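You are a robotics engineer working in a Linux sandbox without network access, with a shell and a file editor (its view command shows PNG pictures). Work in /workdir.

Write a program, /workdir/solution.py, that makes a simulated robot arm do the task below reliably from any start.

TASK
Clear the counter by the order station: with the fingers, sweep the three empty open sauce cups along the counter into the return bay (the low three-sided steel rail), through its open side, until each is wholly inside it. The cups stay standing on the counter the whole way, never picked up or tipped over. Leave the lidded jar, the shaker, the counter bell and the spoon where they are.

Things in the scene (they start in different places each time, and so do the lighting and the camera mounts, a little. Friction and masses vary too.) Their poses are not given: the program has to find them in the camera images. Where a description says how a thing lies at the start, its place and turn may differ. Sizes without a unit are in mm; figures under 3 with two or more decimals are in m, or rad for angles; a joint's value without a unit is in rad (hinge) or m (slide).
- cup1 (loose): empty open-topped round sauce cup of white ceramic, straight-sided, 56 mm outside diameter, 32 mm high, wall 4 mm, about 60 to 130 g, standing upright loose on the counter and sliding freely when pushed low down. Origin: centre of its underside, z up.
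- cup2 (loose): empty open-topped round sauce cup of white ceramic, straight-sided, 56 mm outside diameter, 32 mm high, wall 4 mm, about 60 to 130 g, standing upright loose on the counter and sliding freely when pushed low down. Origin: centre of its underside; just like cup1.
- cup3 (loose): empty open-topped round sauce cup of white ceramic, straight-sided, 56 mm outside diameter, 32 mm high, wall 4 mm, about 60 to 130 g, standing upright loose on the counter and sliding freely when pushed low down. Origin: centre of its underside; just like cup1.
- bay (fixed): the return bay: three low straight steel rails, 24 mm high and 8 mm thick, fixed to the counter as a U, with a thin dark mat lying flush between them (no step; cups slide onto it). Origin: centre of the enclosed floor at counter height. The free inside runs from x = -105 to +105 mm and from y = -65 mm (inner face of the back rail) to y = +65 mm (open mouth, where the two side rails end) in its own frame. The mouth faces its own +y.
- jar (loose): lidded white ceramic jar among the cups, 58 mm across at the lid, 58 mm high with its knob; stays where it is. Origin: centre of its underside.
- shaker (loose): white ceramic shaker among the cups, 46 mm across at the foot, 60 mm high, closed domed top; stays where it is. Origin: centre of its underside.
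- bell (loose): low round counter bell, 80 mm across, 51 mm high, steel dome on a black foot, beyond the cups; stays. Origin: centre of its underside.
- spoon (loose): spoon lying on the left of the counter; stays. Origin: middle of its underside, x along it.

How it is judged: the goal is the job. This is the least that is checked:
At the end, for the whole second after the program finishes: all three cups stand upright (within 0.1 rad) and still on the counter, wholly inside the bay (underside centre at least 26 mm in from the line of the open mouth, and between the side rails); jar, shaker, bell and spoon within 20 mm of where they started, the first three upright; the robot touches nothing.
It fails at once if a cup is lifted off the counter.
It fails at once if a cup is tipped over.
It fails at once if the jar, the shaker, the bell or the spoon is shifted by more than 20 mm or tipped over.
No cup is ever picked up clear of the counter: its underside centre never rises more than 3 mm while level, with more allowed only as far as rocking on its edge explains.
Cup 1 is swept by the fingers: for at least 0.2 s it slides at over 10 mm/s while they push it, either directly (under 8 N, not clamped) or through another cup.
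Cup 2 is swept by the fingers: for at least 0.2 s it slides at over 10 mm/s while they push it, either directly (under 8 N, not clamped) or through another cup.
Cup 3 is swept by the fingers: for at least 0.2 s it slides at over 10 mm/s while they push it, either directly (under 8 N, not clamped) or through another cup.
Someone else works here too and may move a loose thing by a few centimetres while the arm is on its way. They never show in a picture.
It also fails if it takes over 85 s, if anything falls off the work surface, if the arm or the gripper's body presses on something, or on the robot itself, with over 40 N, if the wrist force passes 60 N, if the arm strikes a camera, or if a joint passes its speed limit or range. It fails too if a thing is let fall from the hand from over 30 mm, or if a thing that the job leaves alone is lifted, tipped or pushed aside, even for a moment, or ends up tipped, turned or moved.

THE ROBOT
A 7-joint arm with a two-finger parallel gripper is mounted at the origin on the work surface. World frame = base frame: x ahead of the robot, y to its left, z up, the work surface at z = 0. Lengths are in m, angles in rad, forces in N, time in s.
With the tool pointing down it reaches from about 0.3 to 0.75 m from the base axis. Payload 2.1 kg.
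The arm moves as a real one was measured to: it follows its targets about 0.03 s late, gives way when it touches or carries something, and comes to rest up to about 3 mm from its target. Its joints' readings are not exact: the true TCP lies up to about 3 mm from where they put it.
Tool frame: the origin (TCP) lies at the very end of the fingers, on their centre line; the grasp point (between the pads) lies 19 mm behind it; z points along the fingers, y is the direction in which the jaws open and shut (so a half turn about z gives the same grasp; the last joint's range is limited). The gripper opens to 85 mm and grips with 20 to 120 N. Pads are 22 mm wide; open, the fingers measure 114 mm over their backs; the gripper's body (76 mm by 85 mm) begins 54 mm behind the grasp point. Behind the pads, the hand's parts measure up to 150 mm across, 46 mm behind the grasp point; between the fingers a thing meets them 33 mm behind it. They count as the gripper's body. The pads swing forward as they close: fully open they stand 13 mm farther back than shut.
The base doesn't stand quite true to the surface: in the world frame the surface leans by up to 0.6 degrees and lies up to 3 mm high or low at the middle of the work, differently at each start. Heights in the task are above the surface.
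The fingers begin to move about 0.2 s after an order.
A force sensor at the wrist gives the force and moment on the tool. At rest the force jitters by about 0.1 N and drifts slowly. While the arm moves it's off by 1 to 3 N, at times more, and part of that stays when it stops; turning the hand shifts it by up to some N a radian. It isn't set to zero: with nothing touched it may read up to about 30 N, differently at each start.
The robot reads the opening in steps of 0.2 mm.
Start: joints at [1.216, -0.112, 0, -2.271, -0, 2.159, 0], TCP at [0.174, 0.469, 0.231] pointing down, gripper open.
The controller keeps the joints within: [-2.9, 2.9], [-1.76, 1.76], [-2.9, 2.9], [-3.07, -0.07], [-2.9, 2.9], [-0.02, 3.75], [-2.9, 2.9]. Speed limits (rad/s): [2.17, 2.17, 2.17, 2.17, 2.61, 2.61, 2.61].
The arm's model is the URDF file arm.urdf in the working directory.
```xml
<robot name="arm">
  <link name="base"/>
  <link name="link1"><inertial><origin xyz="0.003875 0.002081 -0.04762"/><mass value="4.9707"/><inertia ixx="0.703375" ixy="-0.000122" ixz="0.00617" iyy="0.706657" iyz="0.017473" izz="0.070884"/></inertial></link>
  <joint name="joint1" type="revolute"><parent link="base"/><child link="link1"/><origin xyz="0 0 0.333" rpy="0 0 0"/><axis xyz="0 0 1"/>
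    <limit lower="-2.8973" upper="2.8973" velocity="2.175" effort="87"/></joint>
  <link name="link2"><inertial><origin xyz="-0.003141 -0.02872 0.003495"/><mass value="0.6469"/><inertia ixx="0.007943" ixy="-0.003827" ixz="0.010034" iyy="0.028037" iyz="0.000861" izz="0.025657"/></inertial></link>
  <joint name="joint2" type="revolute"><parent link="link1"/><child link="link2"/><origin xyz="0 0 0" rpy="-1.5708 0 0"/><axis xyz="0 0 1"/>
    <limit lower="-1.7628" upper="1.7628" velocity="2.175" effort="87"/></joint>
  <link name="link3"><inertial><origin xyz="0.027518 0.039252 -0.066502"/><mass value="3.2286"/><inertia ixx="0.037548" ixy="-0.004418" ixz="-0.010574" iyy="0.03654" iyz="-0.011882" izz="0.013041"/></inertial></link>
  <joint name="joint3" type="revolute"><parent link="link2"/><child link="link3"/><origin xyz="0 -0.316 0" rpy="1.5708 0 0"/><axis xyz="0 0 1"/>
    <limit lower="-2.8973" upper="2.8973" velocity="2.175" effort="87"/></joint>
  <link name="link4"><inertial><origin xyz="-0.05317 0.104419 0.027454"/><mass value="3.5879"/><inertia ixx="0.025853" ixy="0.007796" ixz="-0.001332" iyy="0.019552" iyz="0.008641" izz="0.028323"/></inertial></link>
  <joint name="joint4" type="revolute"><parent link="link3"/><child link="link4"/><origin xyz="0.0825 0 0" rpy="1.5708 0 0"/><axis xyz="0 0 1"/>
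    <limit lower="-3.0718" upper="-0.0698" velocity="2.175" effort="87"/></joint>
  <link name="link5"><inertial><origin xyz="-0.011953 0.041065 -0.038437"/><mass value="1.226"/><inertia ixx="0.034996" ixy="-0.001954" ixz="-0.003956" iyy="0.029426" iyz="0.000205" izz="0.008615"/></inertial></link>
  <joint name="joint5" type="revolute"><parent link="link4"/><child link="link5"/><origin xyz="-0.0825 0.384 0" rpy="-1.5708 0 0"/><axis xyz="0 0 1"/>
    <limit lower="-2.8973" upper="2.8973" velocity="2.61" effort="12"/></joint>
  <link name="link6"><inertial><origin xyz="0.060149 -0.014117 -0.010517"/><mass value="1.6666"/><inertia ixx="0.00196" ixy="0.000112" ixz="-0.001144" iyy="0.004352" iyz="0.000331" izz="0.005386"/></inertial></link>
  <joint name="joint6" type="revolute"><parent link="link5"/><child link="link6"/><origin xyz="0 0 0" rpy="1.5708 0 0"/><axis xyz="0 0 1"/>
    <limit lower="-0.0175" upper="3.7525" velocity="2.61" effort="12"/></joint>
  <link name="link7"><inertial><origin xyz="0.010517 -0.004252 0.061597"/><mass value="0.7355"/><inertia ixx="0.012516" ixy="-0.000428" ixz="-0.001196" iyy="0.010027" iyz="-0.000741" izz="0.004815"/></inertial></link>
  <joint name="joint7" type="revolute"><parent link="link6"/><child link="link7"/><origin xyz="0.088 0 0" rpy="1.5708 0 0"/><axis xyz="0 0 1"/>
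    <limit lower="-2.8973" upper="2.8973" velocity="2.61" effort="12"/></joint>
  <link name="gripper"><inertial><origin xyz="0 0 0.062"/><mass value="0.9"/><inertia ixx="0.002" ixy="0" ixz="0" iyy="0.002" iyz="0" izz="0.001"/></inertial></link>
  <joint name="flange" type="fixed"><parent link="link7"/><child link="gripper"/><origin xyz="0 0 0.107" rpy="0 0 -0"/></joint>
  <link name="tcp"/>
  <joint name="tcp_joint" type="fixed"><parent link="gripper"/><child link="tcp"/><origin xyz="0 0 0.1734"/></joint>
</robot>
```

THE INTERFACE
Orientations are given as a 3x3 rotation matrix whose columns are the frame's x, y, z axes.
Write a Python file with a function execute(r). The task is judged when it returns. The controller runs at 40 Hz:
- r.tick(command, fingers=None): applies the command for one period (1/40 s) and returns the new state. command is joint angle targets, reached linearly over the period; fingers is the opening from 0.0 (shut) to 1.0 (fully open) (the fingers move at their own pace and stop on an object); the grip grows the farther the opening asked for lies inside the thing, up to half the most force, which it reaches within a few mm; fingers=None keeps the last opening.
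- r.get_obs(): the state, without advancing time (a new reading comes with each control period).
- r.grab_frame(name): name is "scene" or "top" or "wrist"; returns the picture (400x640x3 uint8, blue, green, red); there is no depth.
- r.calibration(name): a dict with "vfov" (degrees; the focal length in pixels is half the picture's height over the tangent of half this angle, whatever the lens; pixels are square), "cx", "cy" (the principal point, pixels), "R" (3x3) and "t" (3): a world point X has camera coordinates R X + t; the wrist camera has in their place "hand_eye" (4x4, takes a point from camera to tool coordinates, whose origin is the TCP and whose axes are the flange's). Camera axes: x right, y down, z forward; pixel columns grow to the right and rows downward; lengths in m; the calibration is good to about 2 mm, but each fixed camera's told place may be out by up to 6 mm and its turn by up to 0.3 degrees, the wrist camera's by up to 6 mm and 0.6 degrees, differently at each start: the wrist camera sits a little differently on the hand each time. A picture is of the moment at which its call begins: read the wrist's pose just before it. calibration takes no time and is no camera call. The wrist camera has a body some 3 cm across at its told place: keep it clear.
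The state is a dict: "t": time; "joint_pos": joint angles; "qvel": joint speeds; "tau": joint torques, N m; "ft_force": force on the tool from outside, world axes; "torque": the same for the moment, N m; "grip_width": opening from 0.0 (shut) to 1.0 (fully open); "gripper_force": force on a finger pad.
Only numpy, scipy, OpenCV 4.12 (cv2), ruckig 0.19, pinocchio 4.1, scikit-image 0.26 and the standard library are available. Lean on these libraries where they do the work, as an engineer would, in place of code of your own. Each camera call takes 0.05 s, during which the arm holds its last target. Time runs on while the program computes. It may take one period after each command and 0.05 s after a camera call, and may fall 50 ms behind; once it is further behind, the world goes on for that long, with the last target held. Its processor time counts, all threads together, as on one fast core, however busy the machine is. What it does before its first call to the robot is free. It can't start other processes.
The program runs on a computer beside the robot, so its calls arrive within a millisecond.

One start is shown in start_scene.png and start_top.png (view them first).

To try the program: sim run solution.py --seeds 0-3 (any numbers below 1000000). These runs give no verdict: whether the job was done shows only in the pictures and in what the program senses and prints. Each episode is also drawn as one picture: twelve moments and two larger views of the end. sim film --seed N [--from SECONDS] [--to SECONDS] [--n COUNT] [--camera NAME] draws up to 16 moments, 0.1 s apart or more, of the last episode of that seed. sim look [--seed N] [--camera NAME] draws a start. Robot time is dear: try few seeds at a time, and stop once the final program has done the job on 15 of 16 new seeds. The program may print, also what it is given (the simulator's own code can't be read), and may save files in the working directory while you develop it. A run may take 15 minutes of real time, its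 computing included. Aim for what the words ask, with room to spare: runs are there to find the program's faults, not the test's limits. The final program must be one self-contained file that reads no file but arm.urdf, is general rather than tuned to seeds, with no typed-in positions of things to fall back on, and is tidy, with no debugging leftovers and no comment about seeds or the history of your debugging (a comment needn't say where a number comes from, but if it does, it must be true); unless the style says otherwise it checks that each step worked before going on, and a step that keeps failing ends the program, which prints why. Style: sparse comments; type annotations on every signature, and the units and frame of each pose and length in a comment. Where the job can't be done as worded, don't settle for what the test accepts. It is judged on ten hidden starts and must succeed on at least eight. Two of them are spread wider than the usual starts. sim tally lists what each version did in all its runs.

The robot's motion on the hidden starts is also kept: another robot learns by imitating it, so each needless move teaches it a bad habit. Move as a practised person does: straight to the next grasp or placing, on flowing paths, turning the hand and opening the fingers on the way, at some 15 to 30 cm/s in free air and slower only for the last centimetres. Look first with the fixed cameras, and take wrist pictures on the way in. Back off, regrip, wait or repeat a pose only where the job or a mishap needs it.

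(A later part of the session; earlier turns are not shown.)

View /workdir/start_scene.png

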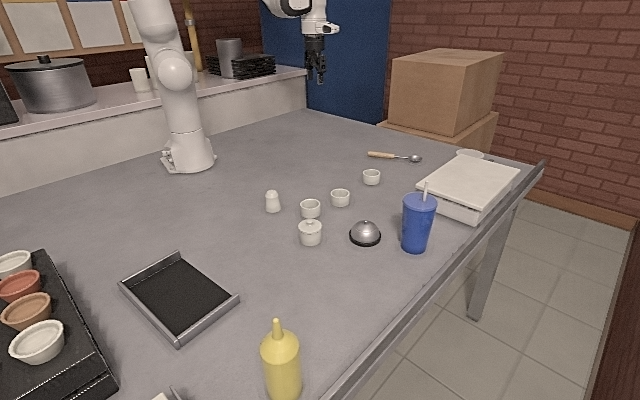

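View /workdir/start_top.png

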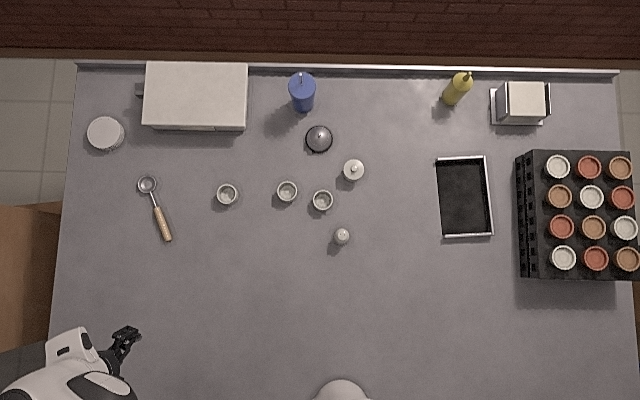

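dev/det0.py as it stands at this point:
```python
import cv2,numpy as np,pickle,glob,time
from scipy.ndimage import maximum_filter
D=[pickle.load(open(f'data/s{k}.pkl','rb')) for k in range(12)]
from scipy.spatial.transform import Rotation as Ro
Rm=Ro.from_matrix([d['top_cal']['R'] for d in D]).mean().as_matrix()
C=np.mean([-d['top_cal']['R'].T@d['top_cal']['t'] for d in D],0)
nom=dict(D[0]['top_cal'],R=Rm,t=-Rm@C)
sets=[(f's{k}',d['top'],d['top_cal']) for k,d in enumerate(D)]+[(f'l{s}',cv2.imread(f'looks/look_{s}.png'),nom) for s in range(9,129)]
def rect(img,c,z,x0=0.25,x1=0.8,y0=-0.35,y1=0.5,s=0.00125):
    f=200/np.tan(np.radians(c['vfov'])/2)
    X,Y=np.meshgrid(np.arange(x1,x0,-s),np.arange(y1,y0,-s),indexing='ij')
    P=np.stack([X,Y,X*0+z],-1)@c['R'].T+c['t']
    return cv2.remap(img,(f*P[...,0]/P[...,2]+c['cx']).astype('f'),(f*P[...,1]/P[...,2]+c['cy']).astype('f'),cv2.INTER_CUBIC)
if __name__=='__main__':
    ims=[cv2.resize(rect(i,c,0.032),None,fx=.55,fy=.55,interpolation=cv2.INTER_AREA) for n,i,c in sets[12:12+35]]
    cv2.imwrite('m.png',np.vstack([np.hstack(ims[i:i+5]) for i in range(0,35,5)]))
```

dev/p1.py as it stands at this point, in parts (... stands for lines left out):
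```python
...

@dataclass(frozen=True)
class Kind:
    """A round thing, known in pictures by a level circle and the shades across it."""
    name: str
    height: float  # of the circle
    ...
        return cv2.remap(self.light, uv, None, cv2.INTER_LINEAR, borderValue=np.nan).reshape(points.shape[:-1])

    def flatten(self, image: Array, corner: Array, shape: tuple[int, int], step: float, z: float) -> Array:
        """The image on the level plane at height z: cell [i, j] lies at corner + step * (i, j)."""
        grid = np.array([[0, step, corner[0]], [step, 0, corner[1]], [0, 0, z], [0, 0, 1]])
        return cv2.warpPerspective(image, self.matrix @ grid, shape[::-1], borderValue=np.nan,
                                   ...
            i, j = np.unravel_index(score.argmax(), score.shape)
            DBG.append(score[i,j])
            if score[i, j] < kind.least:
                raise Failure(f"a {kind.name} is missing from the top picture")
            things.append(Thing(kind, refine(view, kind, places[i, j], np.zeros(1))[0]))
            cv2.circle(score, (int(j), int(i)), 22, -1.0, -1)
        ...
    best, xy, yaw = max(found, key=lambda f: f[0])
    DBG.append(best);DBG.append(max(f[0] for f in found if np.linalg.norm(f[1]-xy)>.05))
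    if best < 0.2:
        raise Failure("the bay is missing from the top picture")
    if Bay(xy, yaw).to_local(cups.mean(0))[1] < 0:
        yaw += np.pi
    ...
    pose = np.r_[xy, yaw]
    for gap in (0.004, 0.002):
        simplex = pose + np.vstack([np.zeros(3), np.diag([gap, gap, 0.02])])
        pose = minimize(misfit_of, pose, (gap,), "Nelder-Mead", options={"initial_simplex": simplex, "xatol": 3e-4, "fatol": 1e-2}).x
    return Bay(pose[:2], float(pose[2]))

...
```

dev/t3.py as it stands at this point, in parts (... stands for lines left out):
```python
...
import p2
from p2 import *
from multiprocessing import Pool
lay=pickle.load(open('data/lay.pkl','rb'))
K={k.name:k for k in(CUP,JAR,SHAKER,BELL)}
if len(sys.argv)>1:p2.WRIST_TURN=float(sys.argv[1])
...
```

```bash
cd /workdir; cat > solution.py <<'E'
"""Sweep three sauce cups into the return bay, each nested against two partly open fingers.

Lengths are in m, angles in rad, forces in N. Positions are in the map frame unless a comment says
otherwise: the world frame as the top camera sees it, with the counter at z = 0. A heading is the
direction in which the hand pushes (tool -x, wrist camera leading), measured from +x. A cup pose is
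(x, y, heading); a hand pose is the TCP's (x, y, z, heading), tool pointing down.
"""
from __future__ import annotations

import copy
import heapq
import itertools
from dataclasses import dataclass
from typing import Any, Callable

import cv2
import numpy as np
import pinocchio as pin
from scipy.interpolate import CubicSpline
from scipy.ndimage import gaussian_filter1d, map_coordinates, minimum_filter1d
from scipy.optimize import minimize
from skimage.graph import MCP_Geometric

Array = np.ndarray
cv2.setNumThreads(1)

CUP_RADIUS, CUP_HEIGHT = 0.028, 0.032
BAY_HALF = np.array([0.105, 0.065])  # free inside, bay frame
RAIL_WIDTH, RAIL_HEIGHT = 0.008, 0.024
TALLEST = 0.060  # of the loose things
SQUARE = np.array([[1, 1], [1, -1], [-1, -1], [-1, 1]])

AREA = np.array([[0.20, -0.56], [0.90, 0.60]])  # corners of the mapped part of the counter
LOOSE_AREA = np.array([[0.25, -0.30], [0.85, 0.48]])  # corners of the part searched for round things
CELL, COARSE = 0.00125, 0.006  # grid steps of the obstacle map and of the route estimate
MAP_SHAPE = tuple(np.round((AREA[1] - AREA[0]) / CELL).astype(int))

STROKE_WIDTH, GAP = 0.085, 0.030  # between the pads: fully open, and while sweeping
PAD_HALF = 0.011
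STANDOFF = PAD_HALF + np.sqrt(CUP_RADIUS ** 2 - (GAP / 2) ** 2)  # from the TCP to a nested cup's centre
LANDING = 0.005  # the fingers come down at least this far behind the cup
SWEEP_HEIGHT, CRUISE_HEIGHT = 0.013, 0.110  # of the TCP
REACH = (0.29, 0.77)  # from the base axis
WRIST_RANGE = 2.82  # used of the last joint's, either way
SLOTS = np.array([-0.066, 0.0, 0.066])  # x of the cups' places, bay frame
TIGHT, ROOMY = 0.004, 0.022  # least and preferred clearance

PERIOD = 0.025  # s
AIR_SPEED, SWEEP_SPEED, LOOK_SPEED, TOUCH_SPEED = 0.28, 0.17, 0.10, 0.055  # m/s
AIR_ACCEL, SWEEP_ACCEL = 0.9, 0.45  # m/s^2
TURN_LENGTH = 0.14  # length of path that a radian of turning counts as
BUMP_FORCE = 12.0


class Failure(Exception):
    """The job cannot go on; the message says why."""


def unit(angle: Array | float) -> Array:
    return np.stack([np.cos(angle), np.sin(angle)], axis=-1)


def rot(angle: float) -> Array:
    return np.array([unit(angle), unit(angle + np.pi / 2)]).T


def ease(share: Array | float) -> Array:
    share = np.clip(share, 0, 1)
    return share ** 2 * (3 - 2 * share)


def run_length(points: Array) -> Array:
    return np.r_[0, np.cumsum(np.linalg.norm(np.diff(points, axis=0), axis=1))]


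def lattice(corner: Array, shape: tuple[int, ...], step: float) -> Array:
    return corner + step * np.moveaxis(np.indices(shape), 0, -1)


def pixel(xy: Array, step: float = CELL) -> Array:
    """(column, row) of points on a picture of AREA."""
    return np.round((xy - AREA[0]) / step).astype(np.int32)[..., ::-1].copy()


@dataclass(frozen=True)
class Kind:
    """A round thing, known in pictures by a level circle and the shades across it."""
    name: str
    height: float  # of that circle
    probes: tuple[tuple[float, float], ...]  # pairs of radii: lighter, darker
    edges: tuple[tuple[float, float], ...]  # the same, close on either side of its sharp edges
    least: float  # lowest believable match
    radius: float  # widest
    flank: float  # how far a finger, which widens upward, stands out from its pad's face beside it
    slack: float = 0.0  # clearance forgone because a touch does no harm


RIM = ((0.026, 0.030), (0.026, 0.022))
CUP = Kind("cup", CUP_HEIGHT, RIM, RIM, 0.22, CUP_RADIUS, 0.018, 0.002)
JAR = Kind("jar", 0.045, ((0.027, 0.0315), (0.021, 0.0315), (0.017, 0.035)), ((0.0275, 0.0305),), 0.45, 0.029, 0.025)
SHAKER = Kind("shaker", 0.055, ((0.012, 0.027), (0.005, 0.032)), ((0.012, 0.017), (0.016, 0.021)), 0.5, 0.023, 0.023)
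BELL = Kind("bell", 0.006, ((0.045, 0.038), (0.050, 0.038)), ((0.042, 0.039),), 0.45, 0.040, 0.014)


@dataclass(eq=False)
class Thing:
    kind: Kind
    xy: Array  # centre
    from_top: bool = True  # xy is still the top camera's own measure


@dataclass
class Bay:
    xy: Array  # centre of its floor
    yaw: float

    def to_map(self, local: Array) -> Array:
        return self.xy + np.asarray(local) @ rot(self.yaw).T

    def to_local(self, xy: Array) -> Array:
        return (xy - self.xy) @ rot(self.yaw)

    def holds(self, cup: Thing) -> bool:
        """Whether the cup is wholly inside, with room to spare at the mouth."""
        local = self.to_local(cup.xy)
        return bool((np.abs(local) < BAY_HALF).all() and local[1] < BAY_HALF[1] - CUP_RADIUS - 0.008)


# ---------------------------------------------------------------- seeing

class View:
    """A picture and its camera; pose (4x4) takes camera coordinates to the frame measured in."""

    def __init__(self, image: Array, calibration: dict[str, Any], pose: Array) -> None:
        self.image, self.eye = image, pose[:3, 3]
        self.focal = image.shape[0] / 2 / np.tan(np.radians(calibration["vfov"]) / 2)  # px
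        lens = np.array([[self.focal, 0, calibration["cx"]], [0, self.focal, calibration["cy"]], [0, 0, 1]])
        self.matrix = lens @ np.linalg.inv(pose)[:3]
        self.light = np.log(cv2.cvtColor(image, cv2.COLOR_BGR2GRAY).astype(np.float32) + 10)  # NaN where hidden

    def project(self, points: Array) -> Array:
        p = points @ self.matrix[:, :3].T + self.matrix[:, 3]
        return p[..., :2] / p[..., 2:]

    def sample(self, points: Array) -> Array:
        uv = self.project(points).astype(np.float32).reshape(-1, points.shape[-2], 2)
        return cv2.remap(self.light, uv, None, cv2.INTER_LINEAR, borderValue=np.nan).reshape(points.shape[:-1])

    def flatten(self, image: Array, corner: Array, shape: tuple[int, ...], step: float, z: float) -> Array:
        """The image on the level plane at height z: cell [i, j] lies at corner + step * (i, j)."""
        grid = np.array([[0, step, corner[0]], [step, 0, corner[1]], [0, 0, z], [0, 0, 1]])
        return cv2.warpPerspective(image, self.matrix @ grid, shape[::-1], borderValue=np.nan,
                                   flags=cv2.INTER_LINEAR | cv2.WARP_INVERSE_MAP)

    def shows(self, kind: Kind, xy: Array) -> float:
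        """The share of the outline that a thing at xy would have in sight."""
        ring = np.c_[xy + kind.radius * unit(np.arange(24) * np.pi / 12), np.full(24, kind.height)]
        return float(np.isfinite(self.sample(ring)).mean())


def saturate(contrast: Array, knee: float) -> Array:
    return np.nan_to_num(contrast / (np.abs(contrast) + knee), copy=False)


def match(view: View, kind: Kind, box: Array, others: list[Thing], count: int = 1) -> list[tuple[Array, float]]:
    """The best places for things of this kind inside box (two corners), each with its score of up to 1."""
    step, pad = 0.002, 26
    rows, cols = ((box[1] - box[0]) / step).astype(int) + 1
    flat = view.flatten(view.light, box[0] - pad * step, (rows + 2 * pad, cols + 2 * pad), step, kind.height)

    def probe(offset: Array) -> Array:
        i, j = np.round(offset / step).astype(int) + pad
        return flat[i:i + rows, j:j + cols]

    def rule_out(other: Thing) -> None:
        i, j = np.round((other.xy - box[0]) / step).astype(int)
        cv2.circle(score, (int(j), int(i)), int((other.kind.radius + kind.radius - 0.012) / step), -1.0, -1)

    # Asking for opposite sides at once rejects straight edges and corners; a rim is distinct enough without.
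    sides, span = ((1,), 2 * np.pi) if kind is CUP else ((1, -1), np.pi)
    normals = unit(np.linspace(0, span, 32 // len(sides), endpoint=False))
    score = np.zeros((rows, cols), np.float32)
    for normal in normals:
        contrasts = [probe(side * light * normal) - probe(side * dark * normal)
                     for side in sides for light, dark in kind.probes]
        score += saturate(np.minimum.reduce(contrasts), 0.1) / len(normals)
    for other in others:
        rule_out(other)
    found = []
    for _ in range(count):
        found.append((box[0] + step * np.array(np.unravel_index(score.argmax(), score.shape)), float(score.max())))
        rule_out(Thing(kind, found[-1][0]))
    return found


def refine(view: View, kind: Kind, xy: Array, gauge: bool = False) -> Array:
    """(x, y, z) of the underside of the thing seen near xy; z is 0 unless gauged from its apparent size."""
    normals = np.c_[unit(np.arange(48) * np.pi / 24), np.zeros(48)]
    centre = np.r_[xy, kind.height]
    ray = (centre - view.eye) / (centre[2] - view.eye[2])
    for step, reach, rises in ((0.0012, 3, 0.004 * np.arange(-2, 3)), (0.0004, 2, 0.001 * np.arange(-3, 4))):
        shifts = lattice(np.array([-reach, -reach, 0]) * step, (2 * reach + 1, 2 * reach + 1, 1), step)
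        centres = (centre + shifts + np.outer(rises if gauge else 0, ray)).reshape(-1, 1, 3)
        contrast = np.array([view.sample(centres + light * normals) - view.sample(centres + dark * normals)
                             for light, dark in kind.edges])
        in_sight = np.isfinite(contrast).all(axis=(0, 1))
        centre = centres[(saturate(contrast, 0.5).sum(0) @ in_sight).argmax(), 0] if in_sight.any() else centre
    return centre - [0, 0, kind.height]


def find_things(view: View) -> list[Thing]:
    things: list[Thing] = []
    for kind, count in ((BELL, 1), (JAR, 1), (CUP, 3), (SHAKER, 1)):
        for xy, score in match(view, kind, LOOSE_AREA, things, count):
            if score < kind.least:
                raise Failure(f"a {kind.name} is missing from the top picture")
            things.append(Thing(kind, refine(view, kind, xy)[:2]))
    return things[::-1]


def find_bay(view: View, cups: Array) -> Bay:
    """Find the mat by its four dark-to-light edges. The mouth is the long side that faces the cups."""
    step, size, centre = 0.005, 250, AREA.mean(0)
    flat = np.nan_to_num(view.flatten(view.light, centre - step * size / 2, (size, size), step, RAIL_HEIGHT / 2))
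    n, m = np.round(BAY_HALF / step).astype(int)
    found = []
    for degrees in range(0, 180, 5):
        turned = cv2.warpAffine(flat, cv2.getRotationMatrix2D((size / 2, size / 2), -degrees, 1), (size, size))
        ends = cv2.blur(saturate(np.roll(turned, -1, 0) - np.roll(turned, 1, 0), 0.3), (2 * m - 3, 1))
        sides = cv2.blur(saturate(np.roll(turned, -1, 1) - np.roll(turned, 1, 1), 0.3), (1, 2 * n - 3))
        score = np.minimum.reduce([np.roll(ends, -n, 0), -np.roll(ends, n, 0),
                                   np.roll(sides, -m, 1), -np.roll(sides, m + 1, 1)])
        cell, yaw = np.array(np.unravel_index(score.argmax(), score.shape)), np.radians(degrees)
        found.append((score.max(), centre + rot(yaw) @ (cell - size / 2) * step, yaw))
    best, xy, yaw = max(found, key=lambda entry: entry[0])
    if best < 0.25:
        raise Failure("the bay is missing from the top picture")
    return fit_bay(view, Bay(xy, yaw if Bay(xy, yaw).to_local(cups.mean(0))[1] > 0 else yaw + np.pi))


def fit_bay(view: View, guess: Bay) -> Bay:
    """Fit the mat's edge at the mouth and the rails' inner top edges."""
    along, one, (w, d) = np.linspace(-0.85, 0.85, 24), np.ones(24), BAY_HALF
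    edges = np.array([np.c_[w * along, d * one, 0 * one], np.c_[w * along, -d * one, RAIL_HEIGHT * one],
                      np.c_[w * one, d * along, RAIL_HEIGHT * one], np.c_[-w * one, d * along, RAIL_HEIGHT * one]])
    outward = np.array([[0, 1, 0], [0, -1, 0], [1, 0, 0], [-1, 0, 0]])[:, None]  # bay frame, as are the edges

    def misfit(pose: Array, gap: float) -> float:
        local = edges + gap * np.array([outward, -outward])
        light = view.sample(np.concatenate([Bay(pose[:2], pose[2]).to_map(local[..., :2]), local[..., 2:]], -1))
        return -float(saturate(light[0] - light[1], 1.0).mean(-1) @ [2, 0.5, 1, 1])

    pose = np.r_[guess.xy, guess.yaw]
    for gap in (0.004, 0.002):
        options = {"initial_simplex": pose + np.diag([gap, gap, 0.02, 0])[:, :3], "xatol": 3e-4, "fatol": 1e-2}
        pose = minimize(misfit, pose, (gap,), "Nelder-Mead", options=options).x
    return Bay(pose[:2], float(pose[2]))


def find_clutter(view: View, things: list[Thing], bay: Bay) -> tuple[Array, Array]:
    """Masks on the obstacle map: the spoon, and whatever else stands on the counter."""
    step, shape = 2 * CELL, (MAP_SHAPE[0] // 2, MAP_SHAPE[1] // 2)
    flat = view.flatten(np.log(view.image.astype(np.float32) + 10), AREA[0], shape, step, 0.0)
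    light = flat.mean(-1)
    hue = cv2.blur(np.nan_to_num(flat - light[..., None]), (3, 3))
    hue -= np.median(hue[::4, ::4], axis=(0, 1))
    coloured = np.linalg.norm(hue, axis=-1) > 0.14
    light = np.nan_to_num(light - np.nanmedian(light[::4, ::4]))
    contrast = cv2.morphologyEx(light, cv2.MORPH_GRADIENT, np.ones((3, 3)))

    unknown = np.ones(shape, np.uint8)
    for thing in things:
        cv2.circle(unknown, pixel(thing.xy, step), int((thing.kind.radius + 0.022) / step), 0, -1)
    cv2.fillConvexPoly(unknown, pixel(bay.to_map((BAY_HALF + 0.035) * SQUARE), step), 0)

    def outlines(mask: Array, width: int) -> tuple[Array, ...]:
        solid = cv2.morphologyEx(unknown & mask, cv2.MORPH_OPEN, np.ones((width, width)))
        return cv2.findContours(solid, cv2.RETR_EXTERNAL, cv2.CHAIN_APPROX_NONE)[0]

    def busyness(xy: Array) -> float:
        spots = (lattice(xy - 8 * step, (17, 17), step) - AREA[0]) / step
        return float(map_coordinates(contrast * unknown, spots.T, order=0).mean())

    spoon, bulky = np.zeros((2, *MAP_SHAPE), np.uint8)
    for outline in outlines(coloured & (hue[..., 2] > hue[..., 0]), 3):
        corners = AREA[0] + step * cv2.boxPoints(cv2.minAreaRect(outline))[:, ::-1]
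        across, along = sorted(corners[[0, 2]] - corners[1], key=np.linalg.norm)
        if 0.07 < np.linalg.norm(along) < 0.13 and np.linalg.norm(across) < 0.03:
            # This is the wooden handle; the bowl lies beyond the end where the picture is busier.
            ends = corners.mean(0) + np.outer([0.12, -0.12], along / np.linalg.norm(along))
            bowl = max(ends, key=busyness)
            butt = corners.mean(0) - 0.38 * (bowl - corners.mean(0))
            for mask, cell, value, extra in ((spoon, CELL, 1, 0.0), (unknown, step, 0, 0.012)):
                cv2.line(mask, pixel(butt, cell), pixel(bowl, cell), value, int(2 * (0.012 + extra) / cell))
                cv2.circle(mask, pixel(bowl, cell), int((0.028 + extra) / cell), value, -1)

    # Glare and soft shadows differ from things by their blurred outlines.
    shades = [(light > level, 0.6) for level in (0.05, 0.12, 0.2, 0.3, 0.45)]
    for mask, sharp_share in ((coloured, 0.25), (light < -0.7, 0.25), *shades):
        for outline in outlines(mask, 7):
            rim = outline[((outline[:, 0] > 0) & (outline[:, 0] < np.array(shape[::-1]) - 1)).all(1), 0]
            if (contrast[rim[:, 1], rim[:, 0]] > 0.12).sum() > sharp_share * len(rim):
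                cv2.fillPoly(bulky, [2 * outline], 1)
    return spoon, bulky


def fit_wrist_mount(image: Array, calibration: dict[str, Any]) -> Array:
    """The hand-eye matrix, shifted so that the open pads' edges fall where the picture shows them."""
    x, y, z = PAD_HALF, STROKE_WIDTH / 2, -0.013  # an open pad's inner tip corner, tool frame
    lines = (((-x, y + 0.002, z), (-x, y + 0.006, z), (-0.8, 0, 0.6)),  # start, end, outward
             ((-0.007, y, z), (0.007, y, z), (0, -1, 0)),
             ((x, y, z - 0.004), (x, y, z - 0.016), (0, -1, 0)))
    edges, outward = np.hstack([np.array([np.linspace(start, end, 8), [normal] * 8]) * (1, side, 1)
                                for start, end, normal in lines for side in (1, -1)])
    mount = np.array(calibration["hand_eye"], float)
    view, shift = View(image, calibration, mount), np.zeros(3)
    for step, reach, gap in ((0.0015, 6, 0.001), (0.0004, 4, 0.0004)):
        shifts = lattice(shift - reach * step, (2 * reach + 1,) * 3, step).reshape(-1, 3)
        points = edges - shifts[:, None]
        score = saturate(view.sample(points + gap * outward) - view.sample(points - gap * outward), 0.5).mean(-1)
        shift = shifts[score.argmax()]
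    if score.max() < 0.15:
        raise Failure("the fingertips are missing from the wrist picture")
    mount[:3, 3] += shift
    return mount


class Offset:
    """What takes a map point to the world frame of the joint readings: for x, y and z, a plane over the
    counter, learnt from the wrist camera with a Kalman filter."""

    def __init__(self) -> None:
        self.planes = np.zeros((3, 3))
        self.spread = np.array([np.diag([0.004, 0.005, 0.005]) ** 2] * 3)

    @staticmethod
    def terms(xy: Array) -> Array:
        return np.r_[1, xy - AREA.mean(0)]

    def at(self, xy: Array) -> Array:
        return self.planes @ self.terms(xy)

    def doubt(self, xy: Array) -> float:
        return float(np.sqrt(self.terms(xy) @ self.spread[0] @ self.terms(xy)))

    def learn(self, xy: Array, axis: int, value: float, noise: float) -> None:
        terms, spread = self.terms(xy), self.spread[axis]
        gain = spread @ terms / (terms @ spread @ terms + noise ** 2)
        self.planes[axis] += gain * (value - self.planes[axis] @ terms)
        spread -= np.outer(gain, terms @ spread)


# ---------------------------------------------------------------- planning

STEP = 0.010  # of a cup's path in the search
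# Per step: (turn of the hand, drift of the cup off the heading) that keep the cup between the fingers.
MOVES = np.radians([(0, 0)] + [(side * turn, side * drift) for side in (1, -1) for turn, drift in
                               ((3.5, 0), (10, 0), (0, 14), (3, 14), (5, -14), (13, -14))])
FRESH_START = 0.4  # cost of lifting the hand and setting it down again, as a length of path
PUSHED, SET_DOWN, LIFTED = range(3)


@dataclass
class Stroke:
    cup: Thing
    slot: int
    path: Array  # cup poses


def heading_at_rest(x: Array, y: Array) -> Array:
    """The heading with the TCP at (x, y) and the last joint at zero."""
    return np.arctan2(y, x) - np.pi


def crowding(room: Array) -> Array:
    return 10 * np.clip(1 - room / ROOMY, 0, 1) ** 3


def coarse(xy: Array) -> tuple[Array, ...]:
    return tuple(np.round((xy - AREA[0]) / COARSE).astype(int).T)


class Room:
    """Clearance of a cup and of the hand from the rails, the clutter and a list of round things."""

    def __init__(self, bay: Bay, spoon: Array, bulky: Array) -> None:
        self.bay = bay
        self.things: list[Thing] = []
        low = spoon | bulky
        for side, runs in (((1, 0), (0, 1)), ((-1, 0), (0, 1)), ((0, -1), (1, 0))):
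            rail = (BAY_HALF + RAIL_WIDTH / 2) * side + SQUARE * np.where(runs, BAY_HALF, RAIL_WIDTH / 2)
            cv2.fillConvexPoly(low, pixel(bay.to_map(rail)), 1)
        self.low, self.high = (CELL * cv2.distanceTransform(1 - mask, cv2.DIST_L2, 5) for mask in (low, bulky))

    def among(self, things: list[Thing]) -> Room:
        room = copy.copy(self)
        room.things = things
        return room

    @staticmethod
    def read(layer: Array, x: Array, y: Array) -> Array:
        i, j = ((x - AREA[0, 0]) / CELL + 0.5).astype(int), ((y - AREA[0, 1]) / CELL + 0.5).astype(int)
        return layer.take(i * MAP_SHAPE[1] + j, mode="clip")

    def for_cup(self, poses: Array) -> Array:
        x, y = poses[..., 0], poses[..., 1]
        room = self.read(self.low, x, y) + CUP.slack
        for thing in self.things:
            apart = np.sqrt((x - thing.xy[0]) ** 2 + (y - thing.xy[1]) ** 2)
            room = np.minimum(room, apart - thing.kind.radius + thing.kind.slack)
        return room - CUP_RADIUS

    def for_hand(self, poses: Array, behind: float = STANDOFF) -> Array:
        """Clearance of the lowered hand, its TCP this far behind the poses (x, y, heading)."""
        c, s = np.cos(poses[..., 2]), np.sin(poses[..., 2])
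        x, y = poses[..., 0] - behind * c, poses[..., 1] - behind * s
        reach = np.sqrt(x * x + y * y)
        room = np.minimum(reach - REACH[0], REACH[1] - reach) + TIGHT
        # Discs (ahead, aside, radius) cover the fingertips and, higher up, the knuckles and the camera.
        for layer, ahead, aside, radius in ((self.low, 0, 0.019, 0.012), (self.low, 0, -0.019, 0.012),
                                            (self.high, 0, 0.03, 0.036), (self.high, 0, -0.03, 0.036),
                                            (self.high, 0.076, 0, 0.025)):
            room = np.minimum(room, self.read(layer, x + ahead * c - aside * s, y + ahead * s + aside * c) - radius)
        for thing in self.things:
            dx, dy = thing.xy[0] - x, thing.xy[1] - y
            ahead = np.maximum(np.abs(dx * c + dy * s) - PAD_HALF - 0.001, 0)
            aside = np.maximum(np.abs(dy * c - dx * s) - GAP / 2 - thing.kind.flank, 0)
            room = np.minimum(room, np.sqrt(ahead ** 2 + aside ** 2) - thing.kind.radius + thing.kind.slack)
        return np.where(np.abs(heading_at_rest(x, y) - poses[..., 2]) < WRIST_RANGE, room, -1.0)

    def for_both(self, poses: Array) -> Array:
        return np.minimum(self.for_cup(poses), self.for_hand(poses))

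    def route_costs(self, goal: Array) -> Array:
        """Cost of a cup's way to the goal from each cell of the coarse grid, leaving the hand out."""
        room = self.for_cup(lattice(AREA[0], tuple(((AREA[1] - AREA[0]) / COARSE).astype(int) + 2), COARSE))
        cost = np.where(room > 0, 1 + crowding(room), 40.0)
        return MCP_Geometric(cost).find_costs([coarse(goal)])[0] * COARSE


def search(room: Room, start: Array, goal: Array, heading: float, tight: float, limit: float) -> tuple[float, list[Array]]:
    """Batched A* over cup poses, preferring to start at heading. Returns the cost and one path for each
    setting down of the hand; no paths if there is no way cheaper than limit."""
    to_go = room.route_costs(goal)
    origin, grain = np.r_[AREA[0], -2.6 * np.pi], np.array([0.005, 0.005, np.radians(5)])
    shape = tuple(((np.r_[AREA[1], 0.6 * np.pi] - origin) / grain).astype(int))
    saving = np.zeros(np.prod(shape), np.float32)  # limit less the cheapest cost with which a cell was reached
    lifted_at = np.zeros(to_go.shape, bool)
    fan = np.arange(-2.4 * np.pi, 0.4 * np.pi, np.radians(4))
    cup_tight = min(tight, float(room.for_cup(start)) - 0.001)

    # A node is a row: x, y, heading, cost, parent, how it was reached.
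    def landings(lifts: Array, ids: Array) -> Array:
        new = np.repeat(lifts, len(fan), 0)
        headings = np.tile(fan, len(lifts))
        new[:, 3] += 0.03 * np.abs(headings - new[:, 2])
        new[:, 2], new[:, 4], new[:, 5] = headings, np.repeat(ids, len(fan)), SET_DOWN
        free = np.minimum(room.for_hand(new), room.for_hand(new, STANDOFF + LANDING))
        new[:, 3] += 0.05 * crowding(free)
        return new[free > tight]

    def pushes(batch: Array, ids: Array) -> Array:
        new = np.repeat(batch, len(MOVES), 0)
        turn, drift = np.tile(MOVES.T, len(batch))
        new[:, :2] += STEP * unit(new[:, 2] + turn / 2 + drift)
        new[:, 2] += turn
        poses = new[:, :3].astype(np.float32)
        for_cup, for_hand = room.for_cup(poses), room.for_hand(poses)
        new[:, 3] += STEP * (1 + 25 * turn ** 2 + 8 * drift ** 2 + crowding(np.minimum(for_cup, for_hand)))
        new[:, 4], new[:, 5] = np.repeat(ids, len(MOVES)), PUSHED
        return new[(for_cup > cup_tight) & (for_hand > tight)]

    def lifts_from(batch: Array, ids: Array) -> Array:
        cells, first = np.unique(np.ravel_multi_index(np.array(coarse(batch[:, :2])) // 3, to_go.shape), True)
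        first = first[~lifted_at.flat[cells]]
        lifted_at.flat[cells] = True
        return np.c_[batch[first, :3], batch[first, 3] + FRESH_START, ids[first], np.full(len(first), LIFTED)]

    def novel(new: Array) -> Array:
        new = new[np.argsort(new[:, 3])]
        cells = np.ravel_multi_index(((new[:, :3] - origin) / grain).astype(int).T, shape, mode="clip")
        cells, first = np.unique(cells, True)
        better = limit - new[first, 3] > saving[cells] + 0.002
        saving[cells[better]] = limit - new[first[better], 3]
        return new[first[better]]

    nodes, size = np.empty((600_000, 6)), 0
    frontier, costs, guesses = np.zeros(0, int), np.zeros(0), np.zeros(0)
    new = np.array([[*start, heading, 0, -1, LIFTED]])
    for rounds in itertools.count():
        left = to_go[coarse(new[:, :2])]
        hopeful = new[:, 3] + left < limit
        new, left = new[hopeful], left[hopeful]
        if size + len(new) > len(nodes) or len(frontier) + len(new) == 0:
            break
        nodes[size:size + len(new)] = new
        frontier, costs, guesses = np.r_[frontier, size:size + len(new)], np.r_[costs, new[:, 3]], np.r_[guesses, left]
        size += len(new)
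        greed = 1.2 + max(rounds - 60, 0) / 150
        chosen = np.argpartition(costs + greed * guesses, min(160, len(frontier) - 1))[:160]
        ids = frontier[chosen]
        frontier, costs, guesses = (np.delete(column, chosen) for column in (frontier, costs, guesses))
        batch = nodes[ids]
        pushed, lifted = batch[:, 5] == PUSHED, batch[:, 5] == LIFTED
        home = pushed & (np.abs((batch[:, :2] - goal) @ rot(room.bay.yaw)) < (0.003, 0.006)).all(1)
        if home.any():
            last = ids[home][batch[home, 3].argmin()]
            return float(nodes[last, 3]), [smooth(room, path) for path in trace(nodes, last)]
        new = pushes(batch[~lifted], ids[~lifted])
        if lifted.any():
            new = np.vstack([new, landings(batch[lifted], ids[lifted])])
        new = np.vstack([novel(new), lifts_from(batch[pushed], ids[pushed])])
    return np.inf, []


def trace(nodes: Array, last: int) -> list[Array]:
    chain = []
    while last >= 0:
        chain.append(nodes[last])
        last = int(nodes[last, 4])
    steps = np.array(chain[::-1])
    return [part[1:, :3] for part in np.split(steps, np.flatnonzero(steps[:, 5] == LIFTED)[1:])]


def smooth(room: Room, path: Array) -> Array:
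    """Round a path of cup poses as much as its clearance allows, keeping its ends."""
    wanted = np.minimum(room.for_both(path), 0.018) * 0.85
    padded = np.pad(path, ((24, 24), (0, 0)), "reflect", reflect_type="odd")
    for width in (6, 4, 3, 2, 1.4, 0.8):
        rounded = gaussian_filter1d(padded, width, axis=0)[24:-24]
        course = np.gradient(rounded[:, :2], axis=0)
        straightness = (course * unit(rounded[:, 2])).sum(1) / np.linalg.norm(course, axis=1)
        if (room.for_both(rounded) >= wanted).all() and straightness.min() > np.cos(np.radians(16)):
            break
    along = np.linspace(0, len(path) - 1, 5 * len(path))
    return CubicSpline(np.arange(len(path)), rounded)(along)


def plan(room: Room, cups: list[Thing], goals: dict[int, Array], tight: float) -> list[Stroke]:
    """Strokes that take the cups to the goals (by slot), trying the likeliest orders and pairings first."""
    heading = (room.bay.yaw - np.pi / 2) % (2 * np.pi) - 2 * np.pi
    routes = {slot: room.route_costs(goal) for slot, goal in goals.items()}
    guess = {(cup, slot): 1.25 * routes[slot][coarse(cup.xy)] + 0.1 for cup in cups for slot in goals}
    options: list[tuple[float, int, float, list[Stroke], Thing, int, float]] = []
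    ticket = itertools.count()

    def offer(cost: float, done: list[Stroke]) -> None:
        left = [cup for cup in cups if all(stroke.cup is not cup for stroke in done)]
        free = [slot for slot in goals if all(stroke.slot != slot for stroke in done)]
        for cup, slot in itertools.product(left, free):
            rest = min(sum(guess[pair] for pair in zip([c for c in left if c is not cup], slots))
                       for slots in itertools.permutations(set(free) - {slot}, len(left) - 1))
            estimate = cost + guess[cup, slot] + 1.2 * rest + 0.15 * (len(left) - 1)
            heapq.heappush(options, (estimate, next(ticket), cost, done, cup, slot, guess[cup, slot] + 0.25))

    offer(0.0, [])
    for _ in range(30):
        if not options:
            break
        estimate, _, cost, done, cup, slot, limit = heapq.heappop(options)
        placed = {stroke.cup: stroke.path[-1, :2] for stroke in done}
        others = [Thing(CUP, placed.get(other, other.xy)) for other in cups if other is not cup]
        price, paths = search(room.among(room.things + others), cup.xy, goals[slot], heading, tight, limit)
        done = done + [Stroke(cup, slot, path) for path in paths]
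        if paths and len(placed) + 1 == len(cups):
            return done
        if paths:
            offer(cost + price, done)
        elif limit < 3:
            heapq.heappush(options, (estimate + 0.3, next(ticket), cost, done, cup, slot, limit + 1.2))
    return []


def rounded_line(corners: list[Array], cuts: list[tuple[float, float]]) -> Array:
    """Points 2 mm apart along a line through 3D corners, each inner one cut by (before, after) with a curve."""
    t = np.linspace(0, 1, 40)[:, None]
    parts = [corners[0][None]]
    for k, cut in enumerate(cuts, 1):
        legs = corners[k - 1] - corners[k], corners[k + 1] - corners[k]
        before, after = (leg * length / max(np.linalg.norm(leg), 1e-9) for leg, length in zip(legs, cut))
        parts.append(corners[k] + (1 - t) ** 2 * before + t ** 2 * after)
    points = np.vstack([*parts, corners[-1]])
    along = run_length(points)
    even = np.linspace(0, along[-1], int(along[-1] / 0.002) + 2)
    return np.array([np.interp(even, along, column) for column in points.T]).T


def flight(start: Array, over: Array, bend: float, ending: list[Array], cuts: list[tuple[float, float]]) -> Array:
    """Hand poses from start, up and across to the pose `over`, then through the 3D corners in ending.
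    The hand turns while it is high; bend is the share of each climb and descent that is curved."""
    corners, first_cuts = [start[:3]], []
    if start[2] < SWEEP_HEIGHT + 0.01:
        corners.append(start[:3] + np.r_[-0.009 * unit(start[3]), 0.004])  # off the cup before rising
        first_cuts.append((0.007, 0.008))
    span = min(0.5 * np.linalg.norm(over[:2] - corners[-1][:2]), 0.12)
    if start[2] < over[2] - 0.005:
        first_cuts.append((bend * max(over[2] - corners[-1][2] - 0.008, 0), span))
        corners.append(np.r_[corners[-1][:2], over[2]])
    if ending:
        first_cuts.append((span, bend * (over[2] - ending[0][2] - cuts[0][0])))
    points = rounded_line([*corners, over[:3], *ending], first_cuts + cuts)
    high = np.flatnonzero(points[:, 2] >= min(TALLEST + 0.01, points[:, 2].max() - 0.002))
    share = ease((np.arange(len(points)) - high[0]) / max(high[-1] - high[0], 1))
    at_rest = heading_at_rest(points[:, 0], points[:, 1])
    heading = start[3] + share * (over[3] - start[3])
    return np.c_[points, np.clip(heading, at_rest - WRIST_RANGE - 0.03, at_rest + WRIST_RANGE + 0.03)]


def approach(room: Room, start: Array, cup: Thing, first: Array) -> Array:
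    """The most flowing flight from the hand pose start to the cup pose first that keeps clear of all things."""
    forward = unit(first[2])
    touch = np.r_[first[:2] - STANDOFF * forward, SWEEP_HEIGHT]
    heights = [CRUISE_HEIGHT]
    if CUP_HEIGHT + 0.008 < start[2] < CRUISE_HEIGHT and abs(start[3] - first[2]) < 1:
        heights.insert(0, start[2])
    for height, (bend, back) in itertools.product(heights, ((1, 0.022), (1, 0.014), (0.7, 0.009), (0.5, LANDING))):
        down = touch - np.r_[back * forward, 0]
        poses = flight(start, np.r_[down[:2], height, first[2]], bend, [down, touch], [(0.014, back - 0.001)])
        low = poses[poses[:, 2] < TALLEST + 0.01][:, [0, 1, 3]]
        ends = np.minimum(room.for_hand(low[[0, -1]], 0.0).min() - 0.001, 0.012)
        above_rim = poses[(poses[:, 2] < CUP_HEIGHT + 0.008) & (poses[:, 2] > SWEEP_HEIGHT + 0.012)]
        if (room.for_hand(low, 0.0).min() >= ends
                and np.linalg.norm(above_rim[:, :2] - cup.xy, axis=1).min() > STANDOFF + LANDING - 0.001):
            break
    return poses


def timetable(poses: Array, speeds: Array, accels: Array) -> Array:
    """The time (s) at each hand pose of a move from rest to rest, within the limits given for each."""
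    points = poses * [1, 1, 1, TURN_LENGTH]
    steps = np.maximum(np.diff(run_length(points)), 1e-6)
    bends = np.linalg.norm(np.diff(np.diff(points, axis=0) / steps[:, None], axis=0), axis=1) / steps[1:]
    squared = np.minimum(speeds ** 2, accels / np.r_[1, np.maximum(bends, 1e-3), 1])
    squared = gaussian_filter1d(minimum_filter1d(squared, 3), 1.0)
    squared[[0, -1]] = 0
    gain = np.r_[0, np.cumsum(2 * accels[1:] * steps)]
    squared = np.minimum(np.minimum.accumulate(squared - gain) + gain,
                         np.minimum.accumulate((squared + gain)[::-1])[::-1] - gain)
    speed = np.sqrt(np.maximum(squared, 0))
    return np.r_[0, np.cumsum(2 * steps / np.maximum(speed[1:] + speed[:-1], 1e-3))]


# ---------------------------------------------------------------- acting

class Arm:
    """Holds the tool upright and the third joint still. Poses are in the world frame of the joint readings."""

    def __init__(self, robot: Any, model: pin.Model) -> None:
        self.robot, self.model, self.data, self.tcp = robot, model, model.createData(), model.getFrameId("tcp")
        self.state = robot.get_obs()
        self.joints = np.array(self.state["joint_pos"], float)
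        self.idle_force = np.array(self.state["ft_force"], float)
        tool = self.tool()
        self.target = np.r_[tool[:3, 3], heading_at_rest(*tool[:2, 3]) - self.joints[6]]

    def tool(self) -> Array:
        """The measured tool frame (4x4)."""
        pin.framesForwardKinematics(self.model, self.data, np.array(self.robot.get_obs()["joint_pos"], float))
        return self.data.oMf[self.tcp].homogeneous.copy()

    def skeleton(self) -> Array:
        """Measured positions along the arm, from the base to the TCP."""
        tip = self.tool()[:3, 3]
        return np.array([*(joint.translation for joint in self.data.oMi), tip])

    def step(self, target: Array) -> float:
        """Go to the hand pose within one period; returns the force beyond the sensor's slow drift."""
        c, s = unit(target[3])
        turn = np.array([[-c, -s, 0], [-s, c, 0], [0, 0, -1]])
        joints, free = self.joints.copy(), [0, 1, 3, 4, 5, 6]
        for _ in range(3):
            pin.framesForwardKinematics(self.model, self.data, joints)
            now = self.data.oMf[self.tcp]
            error = np.r_[target[:3] - now.translation, pin.log3(turn @ now.rotation.T)]
            jacobian = pin.computeFrameJacobian(self.model, self.data, joints, self.tcp, pin.LOCAL_WORLD_ALIGNED)
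            joints[free] += np.linalg.solve(jacobian[:, free], error)
        change = joints - self.joints
        self.joints += change / max(1, np.abs(change / (0.85 * PERIOD * self.model.velocityLimit)).max())
        self.target = target
        self.state = self.robot.tick(self.joints, GAP / STROKE_WIDTH)
        force = self.state["ft_force"] - self.idle_force
        self.idle_force += 0.04 * force
        return float(np.linalg.norm(force))


class Sweeper:
    """Keeps the map up to date and works through the strokes."""

    def __init__(self, robot: Any, model: pin.Model) -> None:
        self.robot, self.arm, self.offset = robot, Arm(robot, model), Offset()
        self.lookout = self.arm.target.copy()
        self.mount = fit_wrist_mount(robot.grab_frame("wrist"), robot.calibration("wrist"))
        self.survey()

    def survey(self) -> None:
        """Map everything afresh; the arm must be out of the top camera's way."""
        view = self.top_view()
        self.things = find_things(view)
        self.cups = [thing for thing in self.things if thing.kind is CUP]
        self.bay = find_bay(view, np.array([cup.xy for cup in self.cups]))
        self.room = Room(self.bay, *find_clutter(view, self.things, self.bay))
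        self.strokes: list[Stroke] = []

    def top_view(self) -> View:
        calibration, pose = self.robot.calibration("top"), np.eye(4)
        pose[:3, :3], pose[:3, 3] = calibration["R"], calibration["t"]
        return View(self.robot.grab_frame("top"), calibration, np.linalg.inv(pose))

    def hand(self) -> Array:
        return self.arm.target - np.r_[self.offset.at(self.arm.target[:2]), 0]

    def room_for(self, cup: Thing) -> Room:
        return self.room.among([thing for thing in self.things if thing is not cup])

    def spot(self, view: View, thing: Thing) -> Array | None:
        """Roughly where the thing now is, if the picture shows it within a few centimetres of its place."""
        if view.shows(thing.kind, thing.xy) < (0.5 if thing.kind is CUP else 0.9):
            return None
        others = [other for other in self.things if other is not thing]
        for reach, least in ((0.014, thing.kind.least), (0.066, thing.kind.least * 1.2)):
            xy, score = match(view, thing.kind, thing.xy + [[-reach], [reach]], others)[0]
            if score > least and np.abs(xy - thing.xy).max() < reach - 0.001:
                return xy
        return None

    def look_from_top(self) -> None:
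        """Note the things that have been moved, among those the arm does not hide."""
        bones = self.arm.skeleton()
        view = self.top_view()
        for start, end in zip(bones, bones[1:]):
            width = 0.17 * view.focal / (view.eye[2] - max(start[2], end[2]))  # px
            cv2.line(view.light, *view.project(np.array([start, end])).astype(int), np.nan, int(width))
        for thing in self.things:
            xy = self.spot(view, thing)
            if xy is not None and np.linalg.norm(xy - thing.xy) > 0.009:
                thing.xy, thing.from_top = refine(view, thing.kind, xy)[:2], True

    def look_from_wrist(self) -> list[Thing]:
        """Correct the offset and the map by the things below the hand; returns those seen."""
        tool = self.arm.tool()
        used = self.offset.at(tool[:2, 3])
        tool[:3, 3] -= used
        view = View(self.robot.grab_frame("wrist"), self.robot.calibration("wrist"), tool @ self.mount)
        view.light[int(view.project((tool @ [-PAD_HALF, 0, 0, 1])[:3])[1]) - 2:] = np.nan  # the fingers
        seen = {}
        for thing in sorted(self.things, key=lambda each: each.kind is not CUP):
            xy = self.spot(view, thing)
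            if xy is not None:
                gauge = thing.kind is CUP and view.shows(CUP, xy) > 0.65
                seen[thing] = refine(view, thing.kind, xy, gauge) + used  # world frame
                if gauge:
                    self.offset.learn(thing.xy, 2, seen[thing][2], 0.002)

        def surprise(thing: Thing) -> float:
            return float(np.linalg.norm(seen[thing][:2] - self.offset.at(thing.xy)[:2] - thing.xy))

        for thing in sorted(seen, key=surprise):
            noise = 0.0012 if thing.kind is CUP else 0.002
            if thing.from_top and surprise(thing) < 3 * np.hypot(self.offset.doubt(thing.xy), noise):
                for axis in (0, 1):
                    self.offset.learn(thing.xy, axis, seen[thing][axis] - thing.xy[axis], noise)
        for thing, place in seen.items():
            if thing.kind is CUP or surprise(thing) > 0.006:
                thing.xy = place[:2] - self.offset.at(thing.xy)[:2]
            thing.from_top = False
        return list(seen)

    def follow(self, poses: Array, speeds: Array, accels: Array, checks: dict[int, Callable[[], bool]]) -> str:
        """Move through the hand poses, running each check on passing its index. A check may adjust the poses,
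        or refuse to go on. Returns "done", "refused" or "bumped"."""
        times = timetable(poses, speeds, accels)
        pending = sorted(checks)
        slip, slip_time = np.zeros(4), 0.0

        def target(time: float) -> Array:
            pose = np.array([np.interp(time, times, column) for column in poses.T])
            return pose + np.r_[self.offset.at(pose[:2]), 0] + slip * (1 - ease((time - slip_time) / 0.3))

        for time in np.arange(PERIOD, times[-1] + PERIOD, PERIOD):
            if self.arm.step(target(time)) > BUMP_FORCE and time > 0.4:
                for earlier in time - PERIOD * np.arange(1, 8):
                    self.arm.step(target(earlier))
                return "bumped"
            if pending and time >= times[pending[0]]:
                if not checks[pending.pop(0)]():
                    return "refused"
                slip = np.zeros(4)
                slip, slip_time = self.arm.target - target(time), time
        return "done"

    def fly(self, goal: Array) -> None:
        poses = flight(self.hand(), goal, 0.6, [], [])
        if self.follow(poses, np.full(len(poses), AIR_SPEED), np.full(len(poses), AIR_ACCEL), {}) != "done":
            raise Failure("the hand met something on its way up")

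    def rise(self) -> None:
        hand = self.hand()
        if hand[2] < CRUISE_HEIGHT - 0.01:
            self.fly(np.r_[hand[:2] - 0.02 * unit(hand[3]), CRUISE_HEIGHT, hand[3]])

    def adapt(self, stroke: Stroke) -> bool:
        """Bend the stroke to start where its cup now is; False if it no longer serves."""
        shift = stroke.cup.xy - stroke.path[0, :2]
        path = stroke.path.copy()
        along = run_length(path[:, :2])
        path[:, :2] += np.outer(1 - ease(along / max(min(along[-1], 0.15), 0.06)), shift)
        room = self.room_for(stroke.cup)
        if stroke.slot < 0:
            room.things = [thing for thing in room.things if not self.bay.holds(thing)]
        free = min(room.for_hand(path).min(), room.for_hand(path[0], STANDOFF + LANDING))
        if np.linalg.norm(shift) > 0.010 or free < 0.001 or room.for_cup(path).min() < min(room.for_cup(path[0]) - 0.002, 0.001):
            return False
        stroke.path = path
        return True

    def replan(self) -> None:
        """Find a new way for the cup in hand or, failing that, for all that are not yet in the bay."""
        if self.strokes and self.strokes[0].slot >= 0 and not self.bay.holds(self.strokes[0].cup):
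            cup, slot = self.strokes[0].cup, self.strokes[0].slot
            goal = self.bay.to_map([SLOTS[slot], 0])
            limit = 1.5 * run_length(self.strokes[0].path[:, :2])[-1] + 0.4
            paths = search(self.room_for(cup), cup.xy, goal, self.hand()[3], TIGHT, limit)[1]
            if paths:
                self.strokes = [Stroke(cup, slot, path) for path in paths] + [s for s in self.strokes if s.cup is not cup]
                return
        left = [cup for cup in self.cups if not self.bay.holds(cup)]
        fixed = [thing for thing in self.things if thing not in left]
        room = self.room.among(fixed)
        goals = {slot: self.bay.to_map([x, 0]) for slot, x in enumerate(SLOTS)}
        goals = {slot: goal for slot, goal in goals.items() if room.for_cup(goal) > TIGHT}
        self.strokes = plan(room, left, goals, TIGHT) if len(goals) >= len(left) else []
        if not self.strokes:
            # Cups already in the bay may be nudged deeper: these places (negative slots) lie nearer the mouth.
            goals = {-1 - slot: self.bay.to_map([x, 0.018]) for slot, x in enumerate(SLOTS)}
            self.strokes = plan(self.room.among([thing for thing in fixed if thing.kind is not CUP]), left, goals, TIGHT / 2)
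        if not self.strokes:
            raise Failure("there is no clear way to sweep the remaining cups into the bay")

    def sweep(self, stroke: Stroke) -> str:
        """Fly to the cup and push it along the stroke in one move. Returns "done" or what went wrong."""
        cup, lost = stroke.cup, []

        def hand_poses() -> Array:
            path = stroke.path
            return np.c_[path[:, :2] - STANDOFF * unit(path[:, 2]), np.full(len(path), SWEEP_HEIGHT), path[:, 2]]

        way_in = approach(self.room_for(cup), self.hand(), cup, stroke.path[0])
        touch = len(way_in) - 1
        poses = np.vstack([way_in[:-1], hand_poses()])

        def still_good() -> bool:
            if not self.adapt(stroke):
                return False
            poses[:touch] += hand_poses()[0] - poses[touch]
            poses[touch:] = hand_poses()
            return True

        def wrist_check() -> bool:
            if cup not in self.look_from_wrist():
                lost.append(cup)
            return not lost and still_good()

        def top_check() -> bool:
            self.look_from_top()
            return still_good()

        checks = {}
        for height, check in ((0.088, wrist_check), (0.050, wrist_check), (SWEEP_HEIGHT + 0.003, top_check)):
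            above = np.flatnonzero(way_in[:, 2] > height)
            if len(above):
                checks[int(above[-1])] = check
        sweeping = np.arange(len(poses)) >= touch
        speeds = np.where(sweeping, SWEEP_SPEED, AIR_SPEED)
        for index in checks:
            speeds[index:index + 2] = LOOK_SPEED
        speeds[touch - 2:touch + 2] = TOUCH_SPEED
        outcome = self.follow(poses, speeds, np.where(sweeping, SWEEP_ACCEL, AIR_ACCEL), checks)
        if outcome == "refused":
            return "the cup was not where it should be" if lost else "things had been moved"
        if outcome == "bumped":
            return "the hand met something"
        cup.xy, cup.from_top = stroke.path[-1, :2].copy(), False
        if cup not in self.look_from_wrist():
            return "the cup slipped away from the fingers"
        return "done"

    def run(self) -> None:
        mishaps = 0
        for _ in range(14):
            if all(self.bay.holds(cup) for cup in self.cups):
                self.rise()
                self.look_from_wrist()
                if all(self.bay.holds(cup) for cup in self.cups):
                    print("All three cups are in the bay.")
                    return
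            self.strokes = [stroke for stroke in self.strokes if not self.bay.holds(stroke.cup)]
            if not self.strokes or not self.adapt(self.strokes[0]):
                self.replan()
            outcome = self.sweep(self.strokes[0])
            if outcome == "done":
                self.strokes.pop(0)
                if self.strokes:
                    self.look_from_top()
                continue
            print(f"Replanning: {outcome}.")
            if outcome != "things had been moved":
                mishaps += 1
                if mishaps == 4:
                    raise Failure(f"sweeping keeps failing; the last time {outcome}")
                self.fly(self.lookout)
                self.survey()
        raise Failure("the cups are still not all in the bay after many strokes")


MODEL = pin.buildModelFromUrdf("arm.urdf")


def execute(r: Any) -> None:
    try:
        Sweeper(r, MODEL).run()
    except Failure as why:
        print(f"Stopped: {why}.")
E
cat > dev/t4.py <<'E'
import sys,pickle,time;sys.path[:0]=['dev','.']
from det0 import sets
import solution as S
from solution import *
from multiprocessing import Pool
def mk(img,c):
    T=np.eye(4);T[:3,:3]=c['R'];T[:3,3]=c['t'];return View(img,c,np.linalg.inv(T))
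old={l[0]:l for l in pickle.load(open('data/lay.pkl','rb'))}
def run(L):
    n,img,c=L;t0=time.process_time();v=mk(img,c);th=find_things(v);cups=[x for x in th if x.kind is CUP];bay=find_bay(v,np.array([x.xy for x in cups]));room=Room(bay,*find_clutter(v,th,bay))
    if np.linalg.norm(bay.xy-old[n][2][0])>.002:print(n,'bay differs',bay,old[n][2])
    fixed=[x for x in th if x.kind is not CUP]
    t=time.process_time();st=plan(room.among(fixed),cups,{s:bay.to_map([x,0]) for s,x in enumerate(SLOTS)},TIGHT);t1=time.process_time()
    im=np.full((*MAP_SHAPE,3),255,np.uint8);im[room.low==0]=120
    for x in th:cv2.circle(im,pixel(x.xy),int(x.kind.radius/CELL),(200,200,255) if x.kind is CUP else (80,80,80),-1)
    hand=np.array([.174,.469,.231,1.216-np.pi]);clr=1;Ltot=0
    for s,col in zip(st,((0,0,255),(0,160,0),(255,0,0),(0,0,0),(0,0,0))):
        s.cup.xy=s.path[0,:2]
        a=approach(room.among([x for x in th if x is not s.cup]),hand,s.cup,s.path[0]);cv2.polylines(im,[pixel(a[:,:2])],False,col,1)
        p=s.path[-1];hand=np.r_[p[:2]-STANDOFF*unit(p[2]),SWEEP_HEIGHT,p[2]];s.cup.xy=p[:2]
        r2=room.among(fixed);r2.low=r2.high=np.ones(MAP_SHAPE);clr=min(clr,r2.for_both(s.path).min());Ltot+=run_length(s.path[:,:2])[-1]
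        cv2.polylines(im,[pixel(s.path[:,:2])],False,col,3)
        for p in s.path[::20]:cv2.polylines(im,[pixel(p[:2]+(SQUARE*[.011,.035]-[STANDOFF,0])@rot(p[2]).T)],True,col,1)
    im=cv2.resize(im[::-1,::-1][:,80:800],None,fx=.44,fy=.44,interpolation=cv2.INTER_AREA);cv2.putText(im,f'{n} {clr*1000:.0f}mm {t1-t:.1f}s',(5,238),0,.5,(0,0,0))
    return n,clr,t1-t,len(st),t-t0,im,Ltot
R=Pool(2).map(run,sets,1)
P=lambda k,q:np.percentile([r[k] for r in R],q).round(4)
print('strokes',np.bincount([r[3] for r in R]),'plan time',P(2,[10,50,75,90,97,100]),'see',P(4,50),'clear',P(1,[0,3,10,25,50]),'len',P(6,[50,90]))
g=lambda R:np.vstack([np.hstack([r[5] for r in R[i:i+6]]) for i in range(0,len(R),6)])
R.sort(key=lambda r:r[1]);A=R[:18];R.sort(key=lambda r:-r[2]);cv2.imwrite('m.png',g(A+R[:12]))
E
export OMP_NUM_THREADS=1 OPENBLAS_NUM_THREADS=1; time python3 dev/t4.py
```

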